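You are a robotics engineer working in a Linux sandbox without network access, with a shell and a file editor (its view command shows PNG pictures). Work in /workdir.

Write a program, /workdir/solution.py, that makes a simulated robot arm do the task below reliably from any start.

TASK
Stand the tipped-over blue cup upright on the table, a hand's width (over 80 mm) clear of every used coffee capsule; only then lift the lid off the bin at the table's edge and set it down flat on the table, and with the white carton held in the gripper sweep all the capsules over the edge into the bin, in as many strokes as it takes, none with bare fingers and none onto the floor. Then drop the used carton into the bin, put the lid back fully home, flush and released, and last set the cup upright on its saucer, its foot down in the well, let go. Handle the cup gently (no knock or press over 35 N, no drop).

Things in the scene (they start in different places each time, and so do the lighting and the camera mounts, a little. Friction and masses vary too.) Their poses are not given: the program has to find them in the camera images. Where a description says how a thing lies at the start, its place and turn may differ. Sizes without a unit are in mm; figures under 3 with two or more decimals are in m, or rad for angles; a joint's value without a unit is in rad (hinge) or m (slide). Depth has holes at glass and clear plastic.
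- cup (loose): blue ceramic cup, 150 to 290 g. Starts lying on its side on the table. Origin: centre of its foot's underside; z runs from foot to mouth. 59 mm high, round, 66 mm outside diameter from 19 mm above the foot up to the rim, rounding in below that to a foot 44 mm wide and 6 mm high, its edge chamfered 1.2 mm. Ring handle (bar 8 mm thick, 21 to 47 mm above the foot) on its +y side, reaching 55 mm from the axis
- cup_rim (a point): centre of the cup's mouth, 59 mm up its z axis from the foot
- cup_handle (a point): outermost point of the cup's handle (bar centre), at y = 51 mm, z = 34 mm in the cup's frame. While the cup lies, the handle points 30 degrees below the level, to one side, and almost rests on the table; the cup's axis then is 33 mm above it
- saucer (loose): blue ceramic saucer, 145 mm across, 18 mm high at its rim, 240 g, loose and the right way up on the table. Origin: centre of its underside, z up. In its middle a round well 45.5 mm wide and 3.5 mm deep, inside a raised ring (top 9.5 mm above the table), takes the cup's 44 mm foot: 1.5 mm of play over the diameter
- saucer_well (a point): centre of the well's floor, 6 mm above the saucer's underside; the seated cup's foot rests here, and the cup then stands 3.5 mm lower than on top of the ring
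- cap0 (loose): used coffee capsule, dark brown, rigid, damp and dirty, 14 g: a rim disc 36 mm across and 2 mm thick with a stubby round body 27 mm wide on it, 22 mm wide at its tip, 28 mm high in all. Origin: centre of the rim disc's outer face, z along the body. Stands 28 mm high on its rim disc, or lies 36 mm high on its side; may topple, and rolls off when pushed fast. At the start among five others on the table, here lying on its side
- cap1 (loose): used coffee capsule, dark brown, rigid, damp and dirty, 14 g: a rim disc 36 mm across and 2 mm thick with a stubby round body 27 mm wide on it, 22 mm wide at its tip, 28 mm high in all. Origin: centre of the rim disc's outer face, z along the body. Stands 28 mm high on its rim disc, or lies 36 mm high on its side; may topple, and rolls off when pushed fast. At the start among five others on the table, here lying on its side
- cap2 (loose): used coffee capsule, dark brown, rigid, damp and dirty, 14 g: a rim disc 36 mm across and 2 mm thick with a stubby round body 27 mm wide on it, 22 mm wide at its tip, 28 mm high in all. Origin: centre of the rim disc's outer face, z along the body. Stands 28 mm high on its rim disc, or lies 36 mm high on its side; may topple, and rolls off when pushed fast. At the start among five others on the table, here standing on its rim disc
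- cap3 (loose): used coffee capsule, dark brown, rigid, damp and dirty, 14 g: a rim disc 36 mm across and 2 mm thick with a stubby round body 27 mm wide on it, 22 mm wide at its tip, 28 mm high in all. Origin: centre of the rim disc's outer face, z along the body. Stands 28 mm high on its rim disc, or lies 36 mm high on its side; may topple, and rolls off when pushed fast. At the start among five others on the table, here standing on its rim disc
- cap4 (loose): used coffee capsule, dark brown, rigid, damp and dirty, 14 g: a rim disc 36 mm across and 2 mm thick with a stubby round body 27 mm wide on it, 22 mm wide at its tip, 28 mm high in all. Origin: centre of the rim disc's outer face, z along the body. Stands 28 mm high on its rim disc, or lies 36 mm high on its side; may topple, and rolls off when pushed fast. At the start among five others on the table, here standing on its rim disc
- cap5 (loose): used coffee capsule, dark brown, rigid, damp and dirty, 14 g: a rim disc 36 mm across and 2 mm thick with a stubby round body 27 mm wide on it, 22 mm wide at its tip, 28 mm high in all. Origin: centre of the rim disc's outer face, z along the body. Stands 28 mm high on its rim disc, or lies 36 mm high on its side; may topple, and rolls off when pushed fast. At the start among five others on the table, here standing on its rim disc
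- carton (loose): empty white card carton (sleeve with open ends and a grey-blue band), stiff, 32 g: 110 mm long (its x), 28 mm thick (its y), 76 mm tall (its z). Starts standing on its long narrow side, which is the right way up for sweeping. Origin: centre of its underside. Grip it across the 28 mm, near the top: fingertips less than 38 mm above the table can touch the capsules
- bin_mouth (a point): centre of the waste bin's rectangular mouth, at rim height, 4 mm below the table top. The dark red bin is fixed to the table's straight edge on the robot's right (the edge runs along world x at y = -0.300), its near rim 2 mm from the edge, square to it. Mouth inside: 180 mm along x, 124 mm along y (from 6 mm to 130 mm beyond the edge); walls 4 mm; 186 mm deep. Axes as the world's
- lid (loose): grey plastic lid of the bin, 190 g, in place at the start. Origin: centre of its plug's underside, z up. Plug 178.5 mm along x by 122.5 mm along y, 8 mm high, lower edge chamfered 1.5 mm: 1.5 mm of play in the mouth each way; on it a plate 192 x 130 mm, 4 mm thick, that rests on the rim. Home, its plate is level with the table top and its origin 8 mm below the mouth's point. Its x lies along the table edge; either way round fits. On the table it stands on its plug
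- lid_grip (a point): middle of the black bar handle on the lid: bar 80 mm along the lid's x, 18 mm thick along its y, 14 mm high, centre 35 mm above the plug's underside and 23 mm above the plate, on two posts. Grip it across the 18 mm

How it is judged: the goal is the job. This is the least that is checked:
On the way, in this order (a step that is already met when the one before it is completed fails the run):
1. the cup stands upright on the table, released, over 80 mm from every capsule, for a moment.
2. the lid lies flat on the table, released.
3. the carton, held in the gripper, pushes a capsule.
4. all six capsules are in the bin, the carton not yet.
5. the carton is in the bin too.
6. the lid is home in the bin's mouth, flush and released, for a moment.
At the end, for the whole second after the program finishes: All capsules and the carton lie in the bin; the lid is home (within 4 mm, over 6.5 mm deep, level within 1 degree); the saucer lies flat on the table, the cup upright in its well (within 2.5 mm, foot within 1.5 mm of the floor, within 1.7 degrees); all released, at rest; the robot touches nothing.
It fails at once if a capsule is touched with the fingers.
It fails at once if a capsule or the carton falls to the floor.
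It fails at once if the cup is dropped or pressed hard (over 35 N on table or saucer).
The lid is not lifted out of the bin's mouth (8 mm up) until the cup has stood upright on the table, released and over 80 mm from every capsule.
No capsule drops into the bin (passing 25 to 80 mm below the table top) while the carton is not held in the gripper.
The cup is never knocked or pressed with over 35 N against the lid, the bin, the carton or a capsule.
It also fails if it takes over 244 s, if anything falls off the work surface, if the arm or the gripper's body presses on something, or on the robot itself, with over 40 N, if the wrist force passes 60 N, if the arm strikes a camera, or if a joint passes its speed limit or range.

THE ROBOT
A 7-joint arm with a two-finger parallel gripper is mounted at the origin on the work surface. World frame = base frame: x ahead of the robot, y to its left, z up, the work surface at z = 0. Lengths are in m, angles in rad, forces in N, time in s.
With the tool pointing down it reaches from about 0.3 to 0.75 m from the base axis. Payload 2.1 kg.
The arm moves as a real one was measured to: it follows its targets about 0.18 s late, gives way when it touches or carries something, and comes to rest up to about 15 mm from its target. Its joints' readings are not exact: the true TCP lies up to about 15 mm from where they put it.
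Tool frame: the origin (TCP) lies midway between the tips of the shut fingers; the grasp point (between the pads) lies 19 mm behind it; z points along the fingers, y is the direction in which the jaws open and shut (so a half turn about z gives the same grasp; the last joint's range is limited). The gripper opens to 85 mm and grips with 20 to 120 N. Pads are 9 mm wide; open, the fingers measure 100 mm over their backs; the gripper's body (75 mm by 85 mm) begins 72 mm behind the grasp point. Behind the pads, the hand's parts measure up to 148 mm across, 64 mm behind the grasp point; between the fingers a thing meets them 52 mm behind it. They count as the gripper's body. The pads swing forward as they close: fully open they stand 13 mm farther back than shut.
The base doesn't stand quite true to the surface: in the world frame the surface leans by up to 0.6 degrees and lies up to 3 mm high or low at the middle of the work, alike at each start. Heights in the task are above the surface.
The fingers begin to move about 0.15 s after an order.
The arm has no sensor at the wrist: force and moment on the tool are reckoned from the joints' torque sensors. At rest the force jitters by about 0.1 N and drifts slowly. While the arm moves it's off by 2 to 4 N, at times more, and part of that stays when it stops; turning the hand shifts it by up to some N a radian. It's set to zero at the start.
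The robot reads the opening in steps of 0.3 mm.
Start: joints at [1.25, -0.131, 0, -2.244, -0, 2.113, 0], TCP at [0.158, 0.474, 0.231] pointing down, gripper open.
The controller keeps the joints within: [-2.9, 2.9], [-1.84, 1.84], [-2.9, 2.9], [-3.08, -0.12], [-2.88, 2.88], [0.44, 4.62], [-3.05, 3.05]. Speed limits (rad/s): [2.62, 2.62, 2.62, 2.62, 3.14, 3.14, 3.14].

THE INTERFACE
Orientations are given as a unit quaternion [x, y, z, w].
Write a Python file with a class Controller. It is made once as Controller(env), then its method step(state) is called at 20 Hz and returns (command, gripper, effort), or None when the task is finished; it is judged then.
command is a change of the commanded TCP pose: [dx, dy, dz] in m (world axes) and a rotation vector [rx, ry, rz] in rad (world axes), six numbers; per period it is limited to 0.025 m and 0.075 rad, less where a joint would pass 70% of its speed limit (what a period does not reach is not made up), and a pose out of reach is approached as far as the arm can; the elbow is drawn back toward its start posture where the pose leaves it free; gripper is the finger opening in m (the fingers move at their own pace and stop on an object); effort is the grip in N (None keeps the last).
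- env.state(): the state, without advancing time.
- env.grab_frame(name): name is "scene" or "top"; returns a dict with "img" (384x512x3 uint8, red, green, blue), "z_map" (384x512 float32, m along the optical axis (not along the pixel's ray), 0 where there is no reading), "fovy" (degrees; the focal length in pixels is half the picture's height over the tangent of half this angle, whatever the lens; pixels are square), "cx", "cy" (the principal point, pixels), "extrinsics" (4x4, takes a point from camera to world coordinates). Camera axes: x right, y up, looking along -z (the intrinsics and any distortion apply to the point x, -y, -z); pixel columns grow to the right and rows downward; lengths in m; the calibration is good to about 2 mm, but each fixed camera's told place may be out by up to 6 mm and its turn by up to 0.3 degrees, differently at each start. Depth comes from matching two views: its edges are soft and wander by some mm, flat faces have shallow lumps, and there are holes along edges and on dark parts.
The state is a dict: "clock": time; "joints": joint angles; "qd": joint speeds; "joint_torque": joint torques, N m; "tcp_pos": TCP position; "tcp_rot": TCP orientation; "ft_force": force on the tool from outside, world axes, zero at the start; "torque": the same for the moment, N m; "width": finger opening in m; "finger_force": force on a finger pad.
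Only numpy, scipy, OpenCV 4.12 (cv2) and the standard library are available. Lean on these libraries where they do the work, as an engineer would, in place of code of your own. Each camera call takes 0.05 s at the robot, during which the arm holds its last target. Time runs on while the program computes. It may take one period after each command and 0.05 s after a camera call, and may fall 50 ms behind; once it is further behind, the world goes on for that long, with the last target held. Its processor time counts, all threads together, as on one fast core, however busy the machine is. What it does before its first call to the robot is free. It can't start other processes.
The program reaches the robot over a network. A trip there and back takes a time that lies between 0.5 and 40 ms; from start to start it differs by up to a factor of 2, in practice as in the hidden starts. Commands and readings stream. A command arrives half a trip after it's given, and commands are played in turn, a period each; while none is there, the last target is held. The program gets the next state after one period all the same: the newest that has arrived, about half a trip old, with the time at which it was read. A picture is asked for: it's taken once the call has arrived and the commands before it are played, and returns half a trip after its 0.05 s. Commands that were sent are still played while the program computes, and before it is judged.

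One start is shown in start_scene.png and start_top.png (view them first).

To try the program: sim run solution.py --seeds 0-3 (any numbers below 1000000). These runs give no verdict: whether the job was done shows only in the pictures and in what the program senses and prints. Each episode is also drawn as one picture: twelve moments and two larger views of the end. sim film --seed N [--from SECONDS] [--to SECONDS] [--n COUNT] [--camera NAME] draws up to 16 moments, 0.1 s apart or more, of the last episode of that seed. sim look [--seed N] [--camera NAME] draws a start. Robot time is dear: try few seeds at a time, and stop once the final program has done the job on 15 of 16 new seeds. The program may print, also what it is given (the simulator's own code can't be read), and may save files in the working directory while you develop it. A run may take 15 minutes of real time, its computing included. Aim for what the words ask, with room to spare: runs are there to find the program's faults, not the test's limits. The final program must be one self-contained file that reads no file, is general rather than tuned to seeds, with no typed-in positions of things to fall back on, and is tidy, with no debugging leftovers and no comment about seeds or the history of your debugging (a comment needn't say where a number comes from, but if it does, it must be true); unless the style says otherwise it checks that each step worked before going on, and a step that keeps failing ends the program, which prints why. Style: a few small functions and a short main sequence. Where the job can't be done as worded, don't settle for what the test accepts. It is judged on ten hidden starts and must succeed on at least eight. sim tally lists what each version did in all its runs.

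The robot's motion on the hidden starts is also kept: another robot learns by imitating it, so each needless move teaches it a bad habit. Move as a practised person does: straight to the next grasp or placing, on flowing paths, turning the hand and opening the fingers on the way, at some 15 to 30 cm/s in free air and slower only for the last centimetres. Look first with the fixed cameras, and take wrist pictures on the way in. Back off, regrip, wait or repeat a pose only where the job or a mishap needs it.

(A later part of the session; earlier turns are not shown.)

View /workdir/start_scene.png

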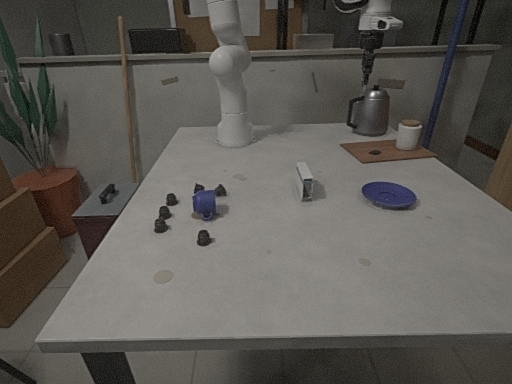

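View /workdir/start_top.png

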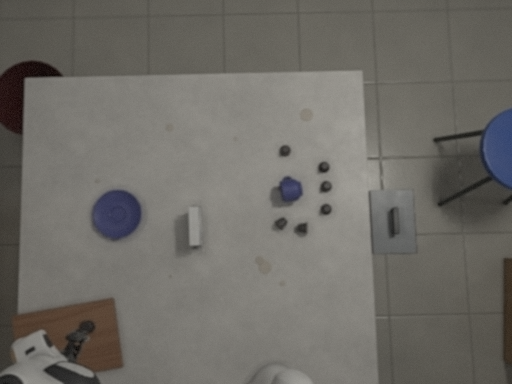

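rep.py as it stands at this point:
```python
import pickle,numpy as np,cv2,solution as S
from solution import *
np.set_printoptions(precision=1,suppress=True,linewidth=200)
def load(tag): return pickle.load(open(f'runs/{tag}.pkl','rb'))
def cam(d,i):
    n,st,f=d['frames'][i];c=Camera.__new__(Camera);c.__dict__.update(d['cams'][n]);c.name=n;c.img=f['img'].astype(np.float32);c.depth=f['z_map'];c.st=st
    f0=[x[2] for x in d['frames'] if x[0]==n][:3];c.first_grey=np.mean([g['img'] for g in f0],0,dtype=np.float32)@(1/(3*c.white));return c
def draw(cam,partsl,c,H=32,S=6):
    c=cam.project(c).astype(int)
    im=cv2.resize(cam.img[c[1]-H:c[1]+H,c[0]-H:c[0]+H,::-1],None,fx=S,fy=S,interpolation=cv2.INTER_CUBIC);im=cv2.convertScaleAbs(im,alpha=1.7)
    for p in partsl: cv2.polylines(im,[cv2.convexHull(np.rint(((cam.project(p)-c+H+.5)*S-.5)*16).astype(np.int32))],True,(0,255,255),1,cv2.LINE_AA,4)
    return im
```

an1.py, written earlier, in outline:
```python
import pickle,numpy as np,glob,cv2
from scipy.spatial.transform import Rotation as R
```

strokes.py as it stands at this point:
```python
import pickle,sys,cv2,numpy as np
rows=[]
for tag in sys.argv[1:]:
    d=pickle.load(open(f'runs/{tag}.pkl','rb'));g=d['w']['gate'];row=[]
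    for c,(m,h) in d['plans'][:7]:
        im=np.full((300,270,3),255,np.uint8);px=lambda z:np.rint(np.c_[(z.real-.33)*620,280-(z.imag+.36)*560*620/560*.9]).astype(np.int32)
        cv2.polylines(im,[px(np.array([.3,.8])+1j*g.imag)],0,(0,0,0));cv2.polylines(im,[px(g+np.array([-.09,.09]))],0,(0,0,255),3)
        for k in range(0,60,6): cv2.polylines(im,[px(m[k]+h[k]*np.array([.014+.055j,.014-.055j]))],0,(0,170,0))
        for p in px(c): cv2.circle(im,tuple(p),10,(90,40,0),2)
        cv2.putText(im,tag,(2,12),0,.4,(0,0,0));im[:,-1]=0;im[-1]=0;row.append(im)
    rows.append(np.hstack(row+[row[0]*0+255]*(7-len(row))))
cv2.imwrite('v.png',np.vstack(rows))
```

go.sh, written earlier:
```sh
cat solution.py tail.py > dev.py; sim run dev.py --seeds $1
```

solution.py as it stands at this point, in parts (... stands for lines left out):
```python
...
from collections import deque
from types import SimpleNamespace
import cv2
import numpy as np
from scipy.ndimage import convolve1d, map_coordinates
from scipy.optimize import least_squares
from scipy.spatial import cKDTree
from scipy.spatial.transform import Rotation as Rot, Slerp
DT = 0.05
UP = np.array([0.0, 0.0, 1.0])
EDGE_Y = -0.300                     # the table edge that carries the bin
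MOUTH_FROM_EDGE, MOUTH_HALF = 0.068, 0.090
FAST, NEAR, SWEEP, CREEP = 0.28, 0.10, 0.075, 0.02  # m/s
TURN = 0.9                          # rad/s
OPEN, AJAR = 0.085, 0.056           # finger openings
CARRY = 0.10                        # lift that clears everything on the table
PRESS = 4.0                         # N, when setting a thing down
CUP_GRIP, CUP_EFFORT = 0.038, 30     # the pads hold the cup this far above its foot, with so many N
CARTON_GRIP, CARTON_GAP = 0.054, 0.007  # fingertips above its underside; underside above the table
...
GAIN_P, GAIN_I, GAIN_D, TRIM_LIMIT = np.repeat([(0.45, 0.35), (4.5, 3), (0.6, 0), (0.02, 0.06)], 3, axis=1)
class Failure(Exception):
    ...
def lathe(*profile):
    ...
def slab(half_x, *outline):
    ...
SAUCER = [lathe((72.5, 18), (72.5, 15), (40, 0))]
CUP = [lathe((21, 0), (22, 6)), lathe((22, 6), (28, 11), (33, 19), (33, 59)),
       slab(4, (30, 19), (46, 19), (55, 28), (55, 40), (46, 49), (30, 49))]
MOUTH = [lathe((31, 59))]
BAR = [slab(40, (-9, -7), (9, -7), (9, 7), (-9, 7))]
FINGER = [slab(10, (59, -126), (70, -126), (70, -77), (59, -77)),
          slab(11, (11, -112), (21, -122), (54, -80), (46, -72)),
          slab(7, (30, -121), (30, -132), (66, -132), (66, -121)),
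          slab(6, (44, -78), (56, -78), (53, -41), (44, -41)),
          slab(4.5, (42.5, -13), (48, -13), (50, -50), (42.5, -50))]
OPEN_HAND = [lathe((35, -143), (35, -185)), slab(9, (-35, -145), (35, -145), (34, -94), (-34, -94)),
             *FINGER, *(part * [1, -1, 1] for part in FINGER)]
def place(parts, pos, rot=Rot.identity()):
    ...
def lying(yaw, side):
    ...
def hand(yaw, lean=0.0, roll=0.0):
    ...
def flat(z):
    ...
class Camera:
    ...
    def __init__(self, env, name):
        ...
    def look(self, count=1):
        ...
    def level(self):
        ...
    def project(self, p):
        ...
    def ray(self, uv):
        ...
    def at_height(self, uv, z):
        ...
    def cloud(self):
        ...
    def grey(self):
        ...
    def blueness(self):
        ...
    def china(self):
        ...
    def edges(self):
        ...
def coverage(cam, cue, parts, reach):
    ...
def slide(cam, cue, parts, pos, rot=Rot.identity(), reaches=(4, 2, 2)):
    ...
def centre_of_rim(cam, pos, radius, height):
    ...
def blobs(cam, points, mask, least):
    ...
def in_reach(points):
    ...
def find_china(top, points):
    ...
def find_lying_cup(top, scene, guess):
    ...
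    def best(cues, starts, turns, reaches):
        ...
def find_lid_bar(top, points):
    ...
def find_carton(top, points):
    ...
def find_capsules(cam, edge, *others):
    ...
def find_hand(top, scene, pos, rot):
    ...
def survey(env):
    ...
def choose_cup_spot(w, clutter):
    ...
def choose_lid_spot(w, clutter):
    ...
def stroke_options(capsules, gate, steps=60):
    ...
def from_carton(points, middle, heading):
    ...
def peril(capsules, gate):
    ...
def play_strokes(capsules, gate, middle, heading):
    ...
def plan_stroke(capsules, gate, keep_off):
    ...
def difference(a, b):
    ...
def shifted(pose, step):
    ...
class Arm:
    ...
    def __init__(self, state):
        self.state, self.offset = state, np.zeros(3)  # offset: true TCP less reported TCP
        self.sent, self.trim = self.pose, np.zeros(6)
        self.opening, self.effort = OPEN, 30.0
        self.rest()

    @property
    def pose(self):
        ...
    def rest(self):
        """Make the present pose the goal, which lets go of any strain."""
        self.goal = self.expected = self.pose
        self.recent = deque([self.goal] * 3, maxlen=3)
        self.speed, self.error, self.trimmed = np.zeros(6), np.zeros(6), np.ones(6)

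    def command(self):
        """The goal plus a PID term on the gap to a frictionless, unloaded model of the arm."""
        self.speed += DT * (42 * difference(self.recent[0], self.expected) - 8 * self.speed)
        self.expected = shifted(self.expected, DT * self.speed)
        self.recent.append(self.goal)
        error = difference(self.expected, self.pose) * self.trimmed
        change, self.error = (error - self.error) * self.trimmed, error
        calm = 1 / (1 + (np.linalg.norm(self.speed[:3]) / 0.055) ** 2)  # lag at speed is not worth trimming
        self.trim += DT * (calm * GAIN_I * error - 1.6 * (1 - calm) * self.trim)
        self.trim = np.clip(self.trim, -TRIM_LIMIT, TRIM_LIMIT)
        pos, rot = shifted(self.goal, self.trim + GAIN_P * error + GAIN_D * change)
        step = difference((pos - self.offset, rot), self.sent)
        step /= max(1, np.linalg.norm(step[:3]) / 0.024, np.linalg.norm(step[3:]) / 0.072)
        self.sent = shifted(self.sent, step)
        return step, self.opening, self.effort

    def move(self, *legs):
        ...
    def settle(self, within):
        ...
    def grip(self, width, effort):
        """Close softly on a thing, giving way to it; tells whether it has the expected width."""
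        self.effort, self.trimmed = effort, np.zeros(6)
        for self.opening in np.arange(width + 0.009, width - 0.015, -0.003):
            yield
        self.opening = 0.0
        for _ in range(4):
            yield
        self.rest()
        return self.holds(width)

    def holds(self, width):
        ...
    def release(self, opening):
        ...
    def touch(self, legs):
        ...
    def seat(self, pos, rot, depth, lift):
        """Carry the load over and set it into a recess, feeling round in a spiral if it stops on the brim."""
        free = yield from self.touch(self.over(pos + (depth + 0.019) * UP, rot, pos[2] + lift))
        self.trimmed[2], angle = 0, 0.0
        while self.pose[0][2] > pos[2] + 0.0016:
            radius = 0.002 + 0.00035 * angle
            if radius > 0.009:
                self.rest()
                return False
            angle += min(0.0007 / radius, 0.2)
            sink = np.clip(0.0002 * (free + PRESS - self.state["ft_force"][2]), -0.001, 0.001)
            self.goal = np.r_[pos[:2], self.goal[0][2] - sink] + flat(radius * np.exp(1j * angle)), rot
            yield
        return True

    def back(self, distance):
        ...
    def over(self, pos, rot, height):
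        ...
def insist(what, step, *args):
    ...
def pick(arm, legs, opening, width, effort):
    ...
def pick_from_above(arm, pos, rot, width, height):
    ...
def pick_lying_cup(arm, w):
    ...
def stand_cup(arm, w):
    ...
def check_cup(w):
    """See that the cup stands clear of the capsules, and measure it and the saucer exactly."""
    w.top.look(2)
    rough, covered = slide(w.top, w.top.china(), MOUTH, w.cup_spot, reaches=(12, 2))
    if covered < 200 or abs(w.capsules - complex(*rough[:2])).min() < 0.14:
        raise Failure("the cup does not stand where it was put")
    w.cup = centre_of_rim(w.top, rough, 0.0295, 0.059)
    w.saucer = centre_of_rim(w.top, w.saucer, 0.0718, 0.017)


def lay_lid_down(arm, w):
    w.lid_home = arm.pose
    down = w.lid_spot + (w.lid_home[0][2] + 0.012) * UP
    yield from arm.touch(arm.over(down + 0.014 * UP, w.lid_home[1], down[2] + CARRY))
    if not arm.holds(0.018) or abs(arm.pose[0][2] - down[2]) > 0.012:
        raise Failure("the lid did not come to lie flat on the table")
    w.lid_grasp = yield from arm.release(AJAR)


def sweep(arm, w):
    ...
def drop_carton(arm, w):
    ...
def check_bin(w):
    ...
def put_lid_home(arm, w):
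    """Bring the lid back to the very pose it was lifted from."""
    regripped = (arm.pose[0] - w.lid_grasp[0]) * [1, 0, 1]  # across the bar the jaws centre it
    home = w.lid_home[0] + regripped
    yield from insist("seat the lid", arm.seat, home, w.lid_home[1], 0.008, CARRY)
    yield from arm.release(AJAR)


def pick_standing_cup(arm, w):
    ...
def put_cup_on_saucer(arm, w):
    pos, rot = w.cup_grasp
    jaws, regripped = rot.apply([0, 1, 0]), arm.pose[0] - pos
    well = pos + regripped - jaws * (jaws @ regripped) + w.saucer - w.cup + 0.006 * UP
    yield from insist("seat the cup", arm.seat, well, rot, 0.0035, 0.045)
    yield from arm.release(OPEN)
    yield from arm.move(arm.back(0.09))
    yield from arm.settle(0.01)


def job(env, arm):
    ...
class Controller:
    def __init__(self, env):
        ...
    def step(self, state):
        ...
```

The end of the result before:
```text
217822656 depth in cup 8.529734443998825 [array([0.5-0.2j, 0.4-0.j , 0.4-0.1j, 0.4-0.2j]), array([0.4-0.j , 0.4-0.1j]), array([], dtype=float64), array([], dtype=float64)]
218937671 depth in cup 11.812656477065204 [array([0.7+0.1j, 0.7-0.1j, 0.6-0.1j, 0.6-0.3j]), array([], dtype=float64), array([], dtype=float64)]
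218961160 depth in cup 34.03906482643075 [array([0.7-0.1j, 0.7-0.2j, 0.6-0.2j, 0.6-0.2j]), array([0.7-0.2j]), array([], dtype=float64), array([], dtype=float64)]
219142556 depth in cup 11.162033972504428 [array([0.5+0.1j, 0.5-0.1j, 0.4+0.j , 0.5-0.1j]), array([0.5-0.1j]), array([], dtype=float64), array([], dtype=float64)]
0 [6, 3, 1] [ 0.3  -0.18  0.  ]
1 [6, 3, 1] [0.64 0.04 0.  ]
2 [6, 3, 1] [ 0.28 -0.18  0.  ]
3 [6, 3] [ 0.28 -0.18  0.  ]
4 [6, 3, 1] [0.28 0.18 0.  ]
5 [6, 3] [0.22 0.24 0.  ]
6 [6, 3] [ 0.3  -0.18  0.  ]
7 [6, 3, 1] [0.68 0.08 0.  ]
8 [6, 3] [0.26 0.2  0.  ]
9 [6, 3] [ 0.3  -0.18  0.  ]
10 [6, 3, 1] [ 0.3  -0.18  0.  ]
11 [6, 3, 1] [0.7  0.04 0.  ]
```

```bash
cd /workdir; python3 - <<'E'
s=open('solution.py').read()
a='''    if covered < 200 or abs(w.capsules - complex(*rough[:2])).min() < 0.14:
'''
assert a in s
s=s.replace(a,'''    u, v = np.rint(w.top.project(rough + 0.059 * UP)).astype(int)
    hollow = np.median(w.top.cloud()[v - 3:v + 4, u - 3:u + 4, 2]) < 0.052
    if covered < 200 or not hollow or abs(w.capsules - complex(*rough[:2])).min() < 0.14:
''')
open('solution.py','w').write(s)
E
time sh go.sh 2,4,5,6
```

```text
seed 2: ran (68.2 s, 0.23 s of it while the program computed)
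  peaks (forces smoothed over 0.04 s; joint_speed as a share of its limit): {'wrist_N': 12.86, 'joint_speed': 0.46}
  printed:
    tag 219661551 strokes [6, 3] off [ 2.5  8.1 -3. ]
    put_lid_home touch 3.7 end 2.1 search 6.60s xyerr [-1.1  0.2] moved [-1.2 -1.2]
    put_cup_on_saucer touch -0.2 end -0.2 search 0.00s xyerr [1.4 0.7] moved [0. 0.]
seed 4: ran (73.33 s, 0.23 s of it while the program computed)
  peaks (forces smoothed over 0.04 s; joint_speed as a share of its limit): {'wrist_N': 8.43, 'joint_speed': 0.44}
  printed:
    tag 219670821 strokes [6, 4, 1] off [-10.    4.6   1.5]
    put_lid_home touch 0.3 end 0.3 search 0.00s xyerr [ 0.2 -0. ] moved [0. 0.]
    put_cup_on_saucer touch 0.0 end 0.0 search 0.00s xyerr [ 0.9 -0.6] moved [0. 0.]
seed 5: ran (73.26 s, 0.21 s of it while the program computed)
  peaks (forces smoothed over 0.04 s; joint_speed as a share of its limit): {'wrist_N': 10.91, 'joint_speed': 0.5}
  printed:
    tag 219679928 strokes [6, 4, 1] off [-6.3  4.   3. ]
    put_lid_home touch 0.6 end 0.6 search 0.00s xyerr [ 0.5 -0. ] moved [0. 0.]
    put_cup_on_saucer touch 0.1 end 0.1 search 0.00s xyerr [ 1.9 -0.4] moved [0. 0.]
seed 6: ran (73.88 s, 0.21 s of it while the program computed)
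  peaks (forces smoothed over 0.04 s; joint_speed as a share of its limit): {'wrist_N': 12.27, 'joint_speed': 0.47}
  printed:
    Did not manage to seat the lid
    tag 219673387 strokes [6, 3] off [-9.5  0.  -0. ]
    put_lid_home touch 4.3 end 2.3 search 8.25s xyerr [-1.  -0.6] moved [ 0.3 -0.3]
    put_cup_on_saucer touch 0.1 end 0.1 search 0.00s xyerr [0.4 1.1] moved [0. 0.]
seed 2 drawn, picture: /workdir/pics/film_26_2.png
seed 4 drawn, picture: /workdir/pics/film_26_4.png
seed 5 drawn, picture: /workdir/pics/film_26_5.png
seed 6 drawn, picture: /workdir/pics/film_26_6.png
4 run

real	3m46.540s
user	0m0.113s
sys	0m0.062s
```

```bash
cd /workdir; cat > lidp.py <<'E'
from rep import *
import sys
from an1 import plot
pl=[]
for tag in sys.argv[2:]:
    d=load(tag);w=d['w'];L=[l for l in d['log'] if l['name'].startswith(sys.argv[1])];h=d['keep'][sys.argv[1]]
    L=[l for l in L[40:] if l['pos'][2]<h+.02];t=np.array([l['st']['clock'] for l in L]);P=np.array([l['pos'] for l in L])*1e3;G=np.array([l['goal'] for l in L])*1e3
    r=(Rot.from_quat([l['st']['tcp_rot'] for l in L])*w['lid_home' if 'lid' in sys.argv[1] else 'cup_grasp'][1].inv()).as_rotvec()
    F=np.array([l['st']['ft_force'] for l in L])
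    pl+=[(tag+' xyz',t,np.clip(P-np.r_[G[0,:2],h*1e3],-12,12)),('F',t,F-F[:5].mean(0)),('rot',t,np.degrees(r))]
    print(tag,'home',w['lid_home'][0]*1e3,np.degrees((w['lid_home'][1]*hand(0).inv()).as_rotvec()),'goal',G[0],'left',w['lid_grasp'][0]*1e3,np.degrees((w['lid_grasp'][1]*hand(0).inv()).as_rotvec()))
    last=None
    for l in d['log']:
        if l['name']!=last and ('lid' in l['name'] or 'grip' in l['name']):print('  %.2f %-30s'%(l['st']['clock'],l['name']),l['pos']*1e3,np.degrees((Rot.from_quat(l['st']['tcp_rot'])*hand(0).inv()).as_rotvec()),l['st']['ft_force'],l['st']['torque']*10)
        last=l['name']
plot(pl,'v.png')
E
python3 lidp.py put_lid_home 219661551 219673387
```

View /workdir/v.png

```text
219661551 home [ 551.5 -370.    10.3] [-0.2 -0.1  0. ] goal [ 552.8 -370.    25.4] left [ 281.8 -181.4   18.1] [-0.4 -0.4  0.1]
  5.85 pick_lying_cup/pick/grip       [589.9 -63.   17.9] [-29.3  37.4  47.4] [-0.4 -0.9  1.3] [ 8.6 -5.6 -0.3]
  16.25 pick/grip                      [ 551.1 -365.5   10.9] [0.1 0.  0.1] [-1.3 -0.4  1.1] [-0.6 -0.5 -1.1]
  16.85 lay_lid_down/touch             [ 551.5 -370.    10.3] [-0.2 -0.1  0. ] [-1.4 -1.7  1.3] [-1.1  0.8 -0.7]
  21.02 lay_lid_down/release           [ 280.9 -180.8   18.1] [-0.2 -0.2  0.1] [-1.9 -0.4  1.2] [ 4.8  1.6 -0.6]
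  24.38 pick/grip                      [451.2 142.7  55. ] [ 0.2  0.1 15.7] [-0.3 -1.3  1.5] [-0.3 -0.4 -0.6]
  44.58 pick/grip                      [ 282.4 -181.5   19.2] [-0.3 -0.5 -0.1] [-1.6 -1.7 -0.2] [ 1.2 -0.7 -1. ]
  45.18 put_lid_home/seat/touch        [ 283.2 -181.8   17.6] [-0.3 -0.4 -0. ] [-1.7 -1.2  0.6] [ 0.6 -0.1 -1.2]
  49.49 put_lid_home/seat              [ 551.7 -369.8   13.2] [-0.1 -0.  -0.2] [-3.4  0.6  3. ] [ 3.7  7.  -0.7]
  56.09 put_lid_home/release           [ 550.6 -371.2   11.2] [-0.1 -0.3 -0.5] [3.7 1.7 0. ] [  9.1 -16.   -2.3]
  61.33 pick/grip                      [569.4 341.2  22.4] [ 31.7 -37.4  75.1] [ 0.2 -1.8 -0.2] [-9.   2.3 -1.3]
219673387 home [ 549.1 -376.9   11.1] [-0.6 -0.3 -0. ] goal [ 550.3 -376.9   26.6] left [ 301.9 -180.9   19.1] [-0.7 -0.5  0. ]
  5.42 pick_lying_cup/pick/grip       [601.    5.4  19.2] [-40.1  29.3  77.5] [-2.3 -1.2 -1. ] [11.2  2.5 -5.9]
  15.32 pick/grip                      [ 548.3 -368.4   10.9] [0.1 0.  0.1] [ 1.1 -3.   1.4] [-6.2 -0.4  4.7]
  15.93 lay_lid_down/touch             [ 549.1 -376.9   11.1] [-0.6 -0.3 -0. ] [ 1.8 -4.   1.1] [-7.7 -1.1  4.7]
  20.05 lay_lid_down/release           [ 301.  -180.4   19.2] [-0.6 -0.4  0. ] [ 1.1 -1.8  3.9] [-0.8  1.   5.1]
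  23.35 pick/grip                      [420.4 157.   55.1] [ 0.1  0.1 -9.2] [ 0.  -3.7  0.7] [-5.8  0.7  4.9]
  45.96 pick/grip                      [ 301.8 -180.9   20.6] [-0.7 -0.6  0.1] [ 1.5 -2.6  0.3] [-3.4 -2.1  4.8]
  46.56 put_lid_home/seat/touch        [ 303.1 -181.1   18.9] [-0.7 -0.6  0.1] [ 0.8 -2.6  1.1] [-4.  0.  4.]
  50.72 put_lid_home/seat              [ 549.1 -377.7   15. ] [-0.6 -0.1 -0.2] [-0.4 -1.8  0.6] [-2.3  1.5  4.5]
  58.82 put_lid_home/seat/touch        [ 560.1 -375.6   17.8] [-0.4 -0.3  0.3] [ 1.2 -5.4  2.6] [-12.5  -3.8   3.2]
  61.87 put_lid_home/seat              [ 549.2 -377.5   14.5] [-0.5 -0.2 -0.4] [-3.3 -0.8  5.3] [-2.6  8.2  1.9]
  62.02 put_lid_home/release           [ 549.7 -377.8   11.2] [-0.6 -0.4 -0.4] [-0.5 -0.8  0.6] [-1.3  1.3  1. ]
  67.14 pick/grip                      [589.  302.9  27.2] [ 30.4 -38.1  71.7] [-0.2  0.1  2. ] [-9.4  0.1 -0.1]
```

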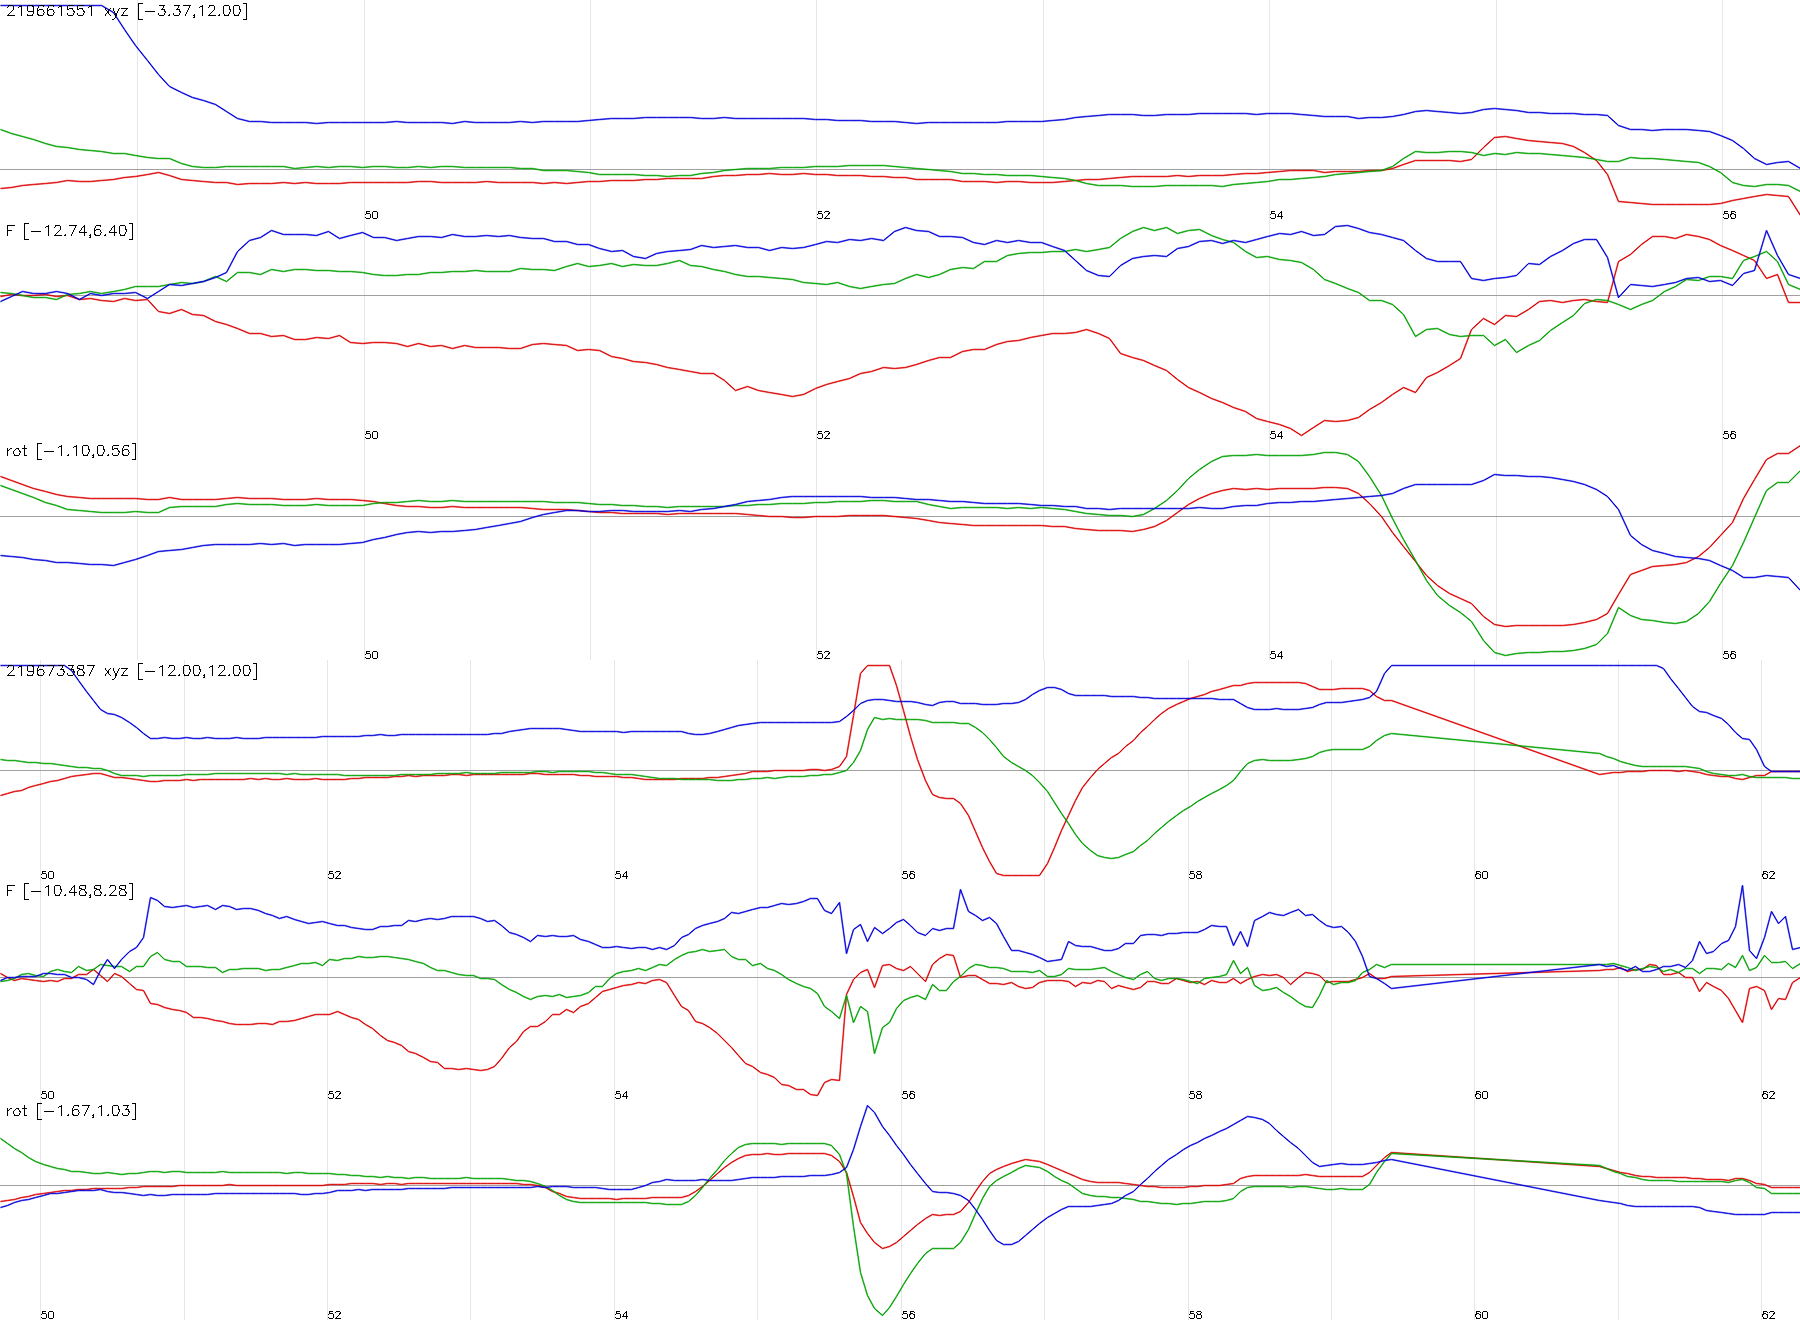

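```bash
cd /workdir; python3 - <<'E'
s=open('solution.py').read()
def rep(a,b):
    global s
    assert a in s,a
    s=s.replace(a,b)
rep("np.zeros(6), np.zeros(6), np.ones(6)\n","np.zeros(6), np.zeros(6), np.ones(6)\n        self.give = 0.0  # rate at which the trim fades, so that it does not lean on things\n")
rep("- 1.6 * (1 - calm) * self.trim)","- (1.6 * (1 - calm) + self.give) * self.trim)")
rep('''        self.effort, self.trimmed = effort, np.zeros(6)
        for self.opening in np.arange(width + 0.009, width - 0.015, -0.003):
            yield
''','''        self.effort, self.trimmed = effort, np.zeros(6)
        for self.opening in np.arange(width + 0.009, width - 0.015, -0.003):
            if self.state["width"] > width + 0.006:
                self.met = self.pose[0]  # where the hand was before it could drag the thing
            yield
''')
rep("self.opening, self.effort = OPEN, 30.0","self.opening, self.effort, self.met = OPEN, None, None")
rep('''        self.trimmed[2], angle = 0, 0.0
''','''        centre, angle = self.pose[0], 0.0
        self.trimmed[2], self.give = 0, 2.5
''')
rep("radius = 0.002 + 0.00035 * angle","radius = 0.0028 + 0.00035 * angle")
rep("if radius > 0.009:","if radius > 0.010:")
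rep("np.r_[pos[:2], self.goal[0][2] - sink]","np.r_[centre[:2], self.goal[0][2] - sink]")
rep("    w.lid_home = arm.pose\n","    w.lid_home = arm.grasp([0, 1, 0])\n") if 0 else None
rep("    w.lid_home = arm.pose\n","    w.lid_home = arm.grasped, arm.pose[1]\n")
rep('''        self.rest()
        return self.holds(width)''','''        self.rest()
        jaws = self.pose[1].apply([0, 1, 0])
        self.grasped = met + jaws * (jaws @ (self.pose[0] - met))  # TCP place that matches the thing as it lay
        return self.holds(width)''')
rep("self.met = self.pose[0]  # where","met = self.pose[0]  # where")
rep("self.effort, self.trimmed = effort, np.zeros(6)","self.effort, self.trimmed, met = effort, np.zeros(6), self.pose[0]")
rep("self.opening, self.effort, self.met =","self.opening, self.effort, self.grasped =")
rep("regripped = (arm.pose[0] - w.lid_grasp[0])","regripped = (arm.grasped - w.lid_grasp[0])")
rep("rot.apply([0, 1, 0]), arm.pose[0] - pos","rot.apply([0, 1, 0]), arm.grasped - pos")
open('solution.py','w').write(s)
E
cat > mid.py <<'E'
from rep import *
import sys
rows=[]
for tag in sys.argv[1:]:
    d=load(tag);w=d['w'];n=len(d['frames']);d['frames']+=d['mid'];row=[];print(tag,end=' ')
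    for i in range(n,len(d['frames'])):
        c=cam(d,i);g=w['gate'];im=draw(c,[flat(g+np.array([-.09,.09,.09-.13j,-.09-.13j]))],flat(g+.03j)+.02*UP,40,4);row.append(im)
        cs=find_capsules(c,g.imag,(w['lid_spot'],(.125,.09)),(w['cup'],.09),(w['saucer'],.1))-g
    rows.append(np.hstack(row[:5]+[row[0]*0]*(5-len(row))))
cv2.imwrite('v.png',np.vstack(rows))
E
python3 mid.py 219661551 219670821 219679928 219673387; cp v.png v1.png; python3 strokes.py 219661551 219670821 219679928 219673387
```

View /workdir/v1.png

View /workdir/v.png

```text
219661551 219670821 219679928 219673387
```

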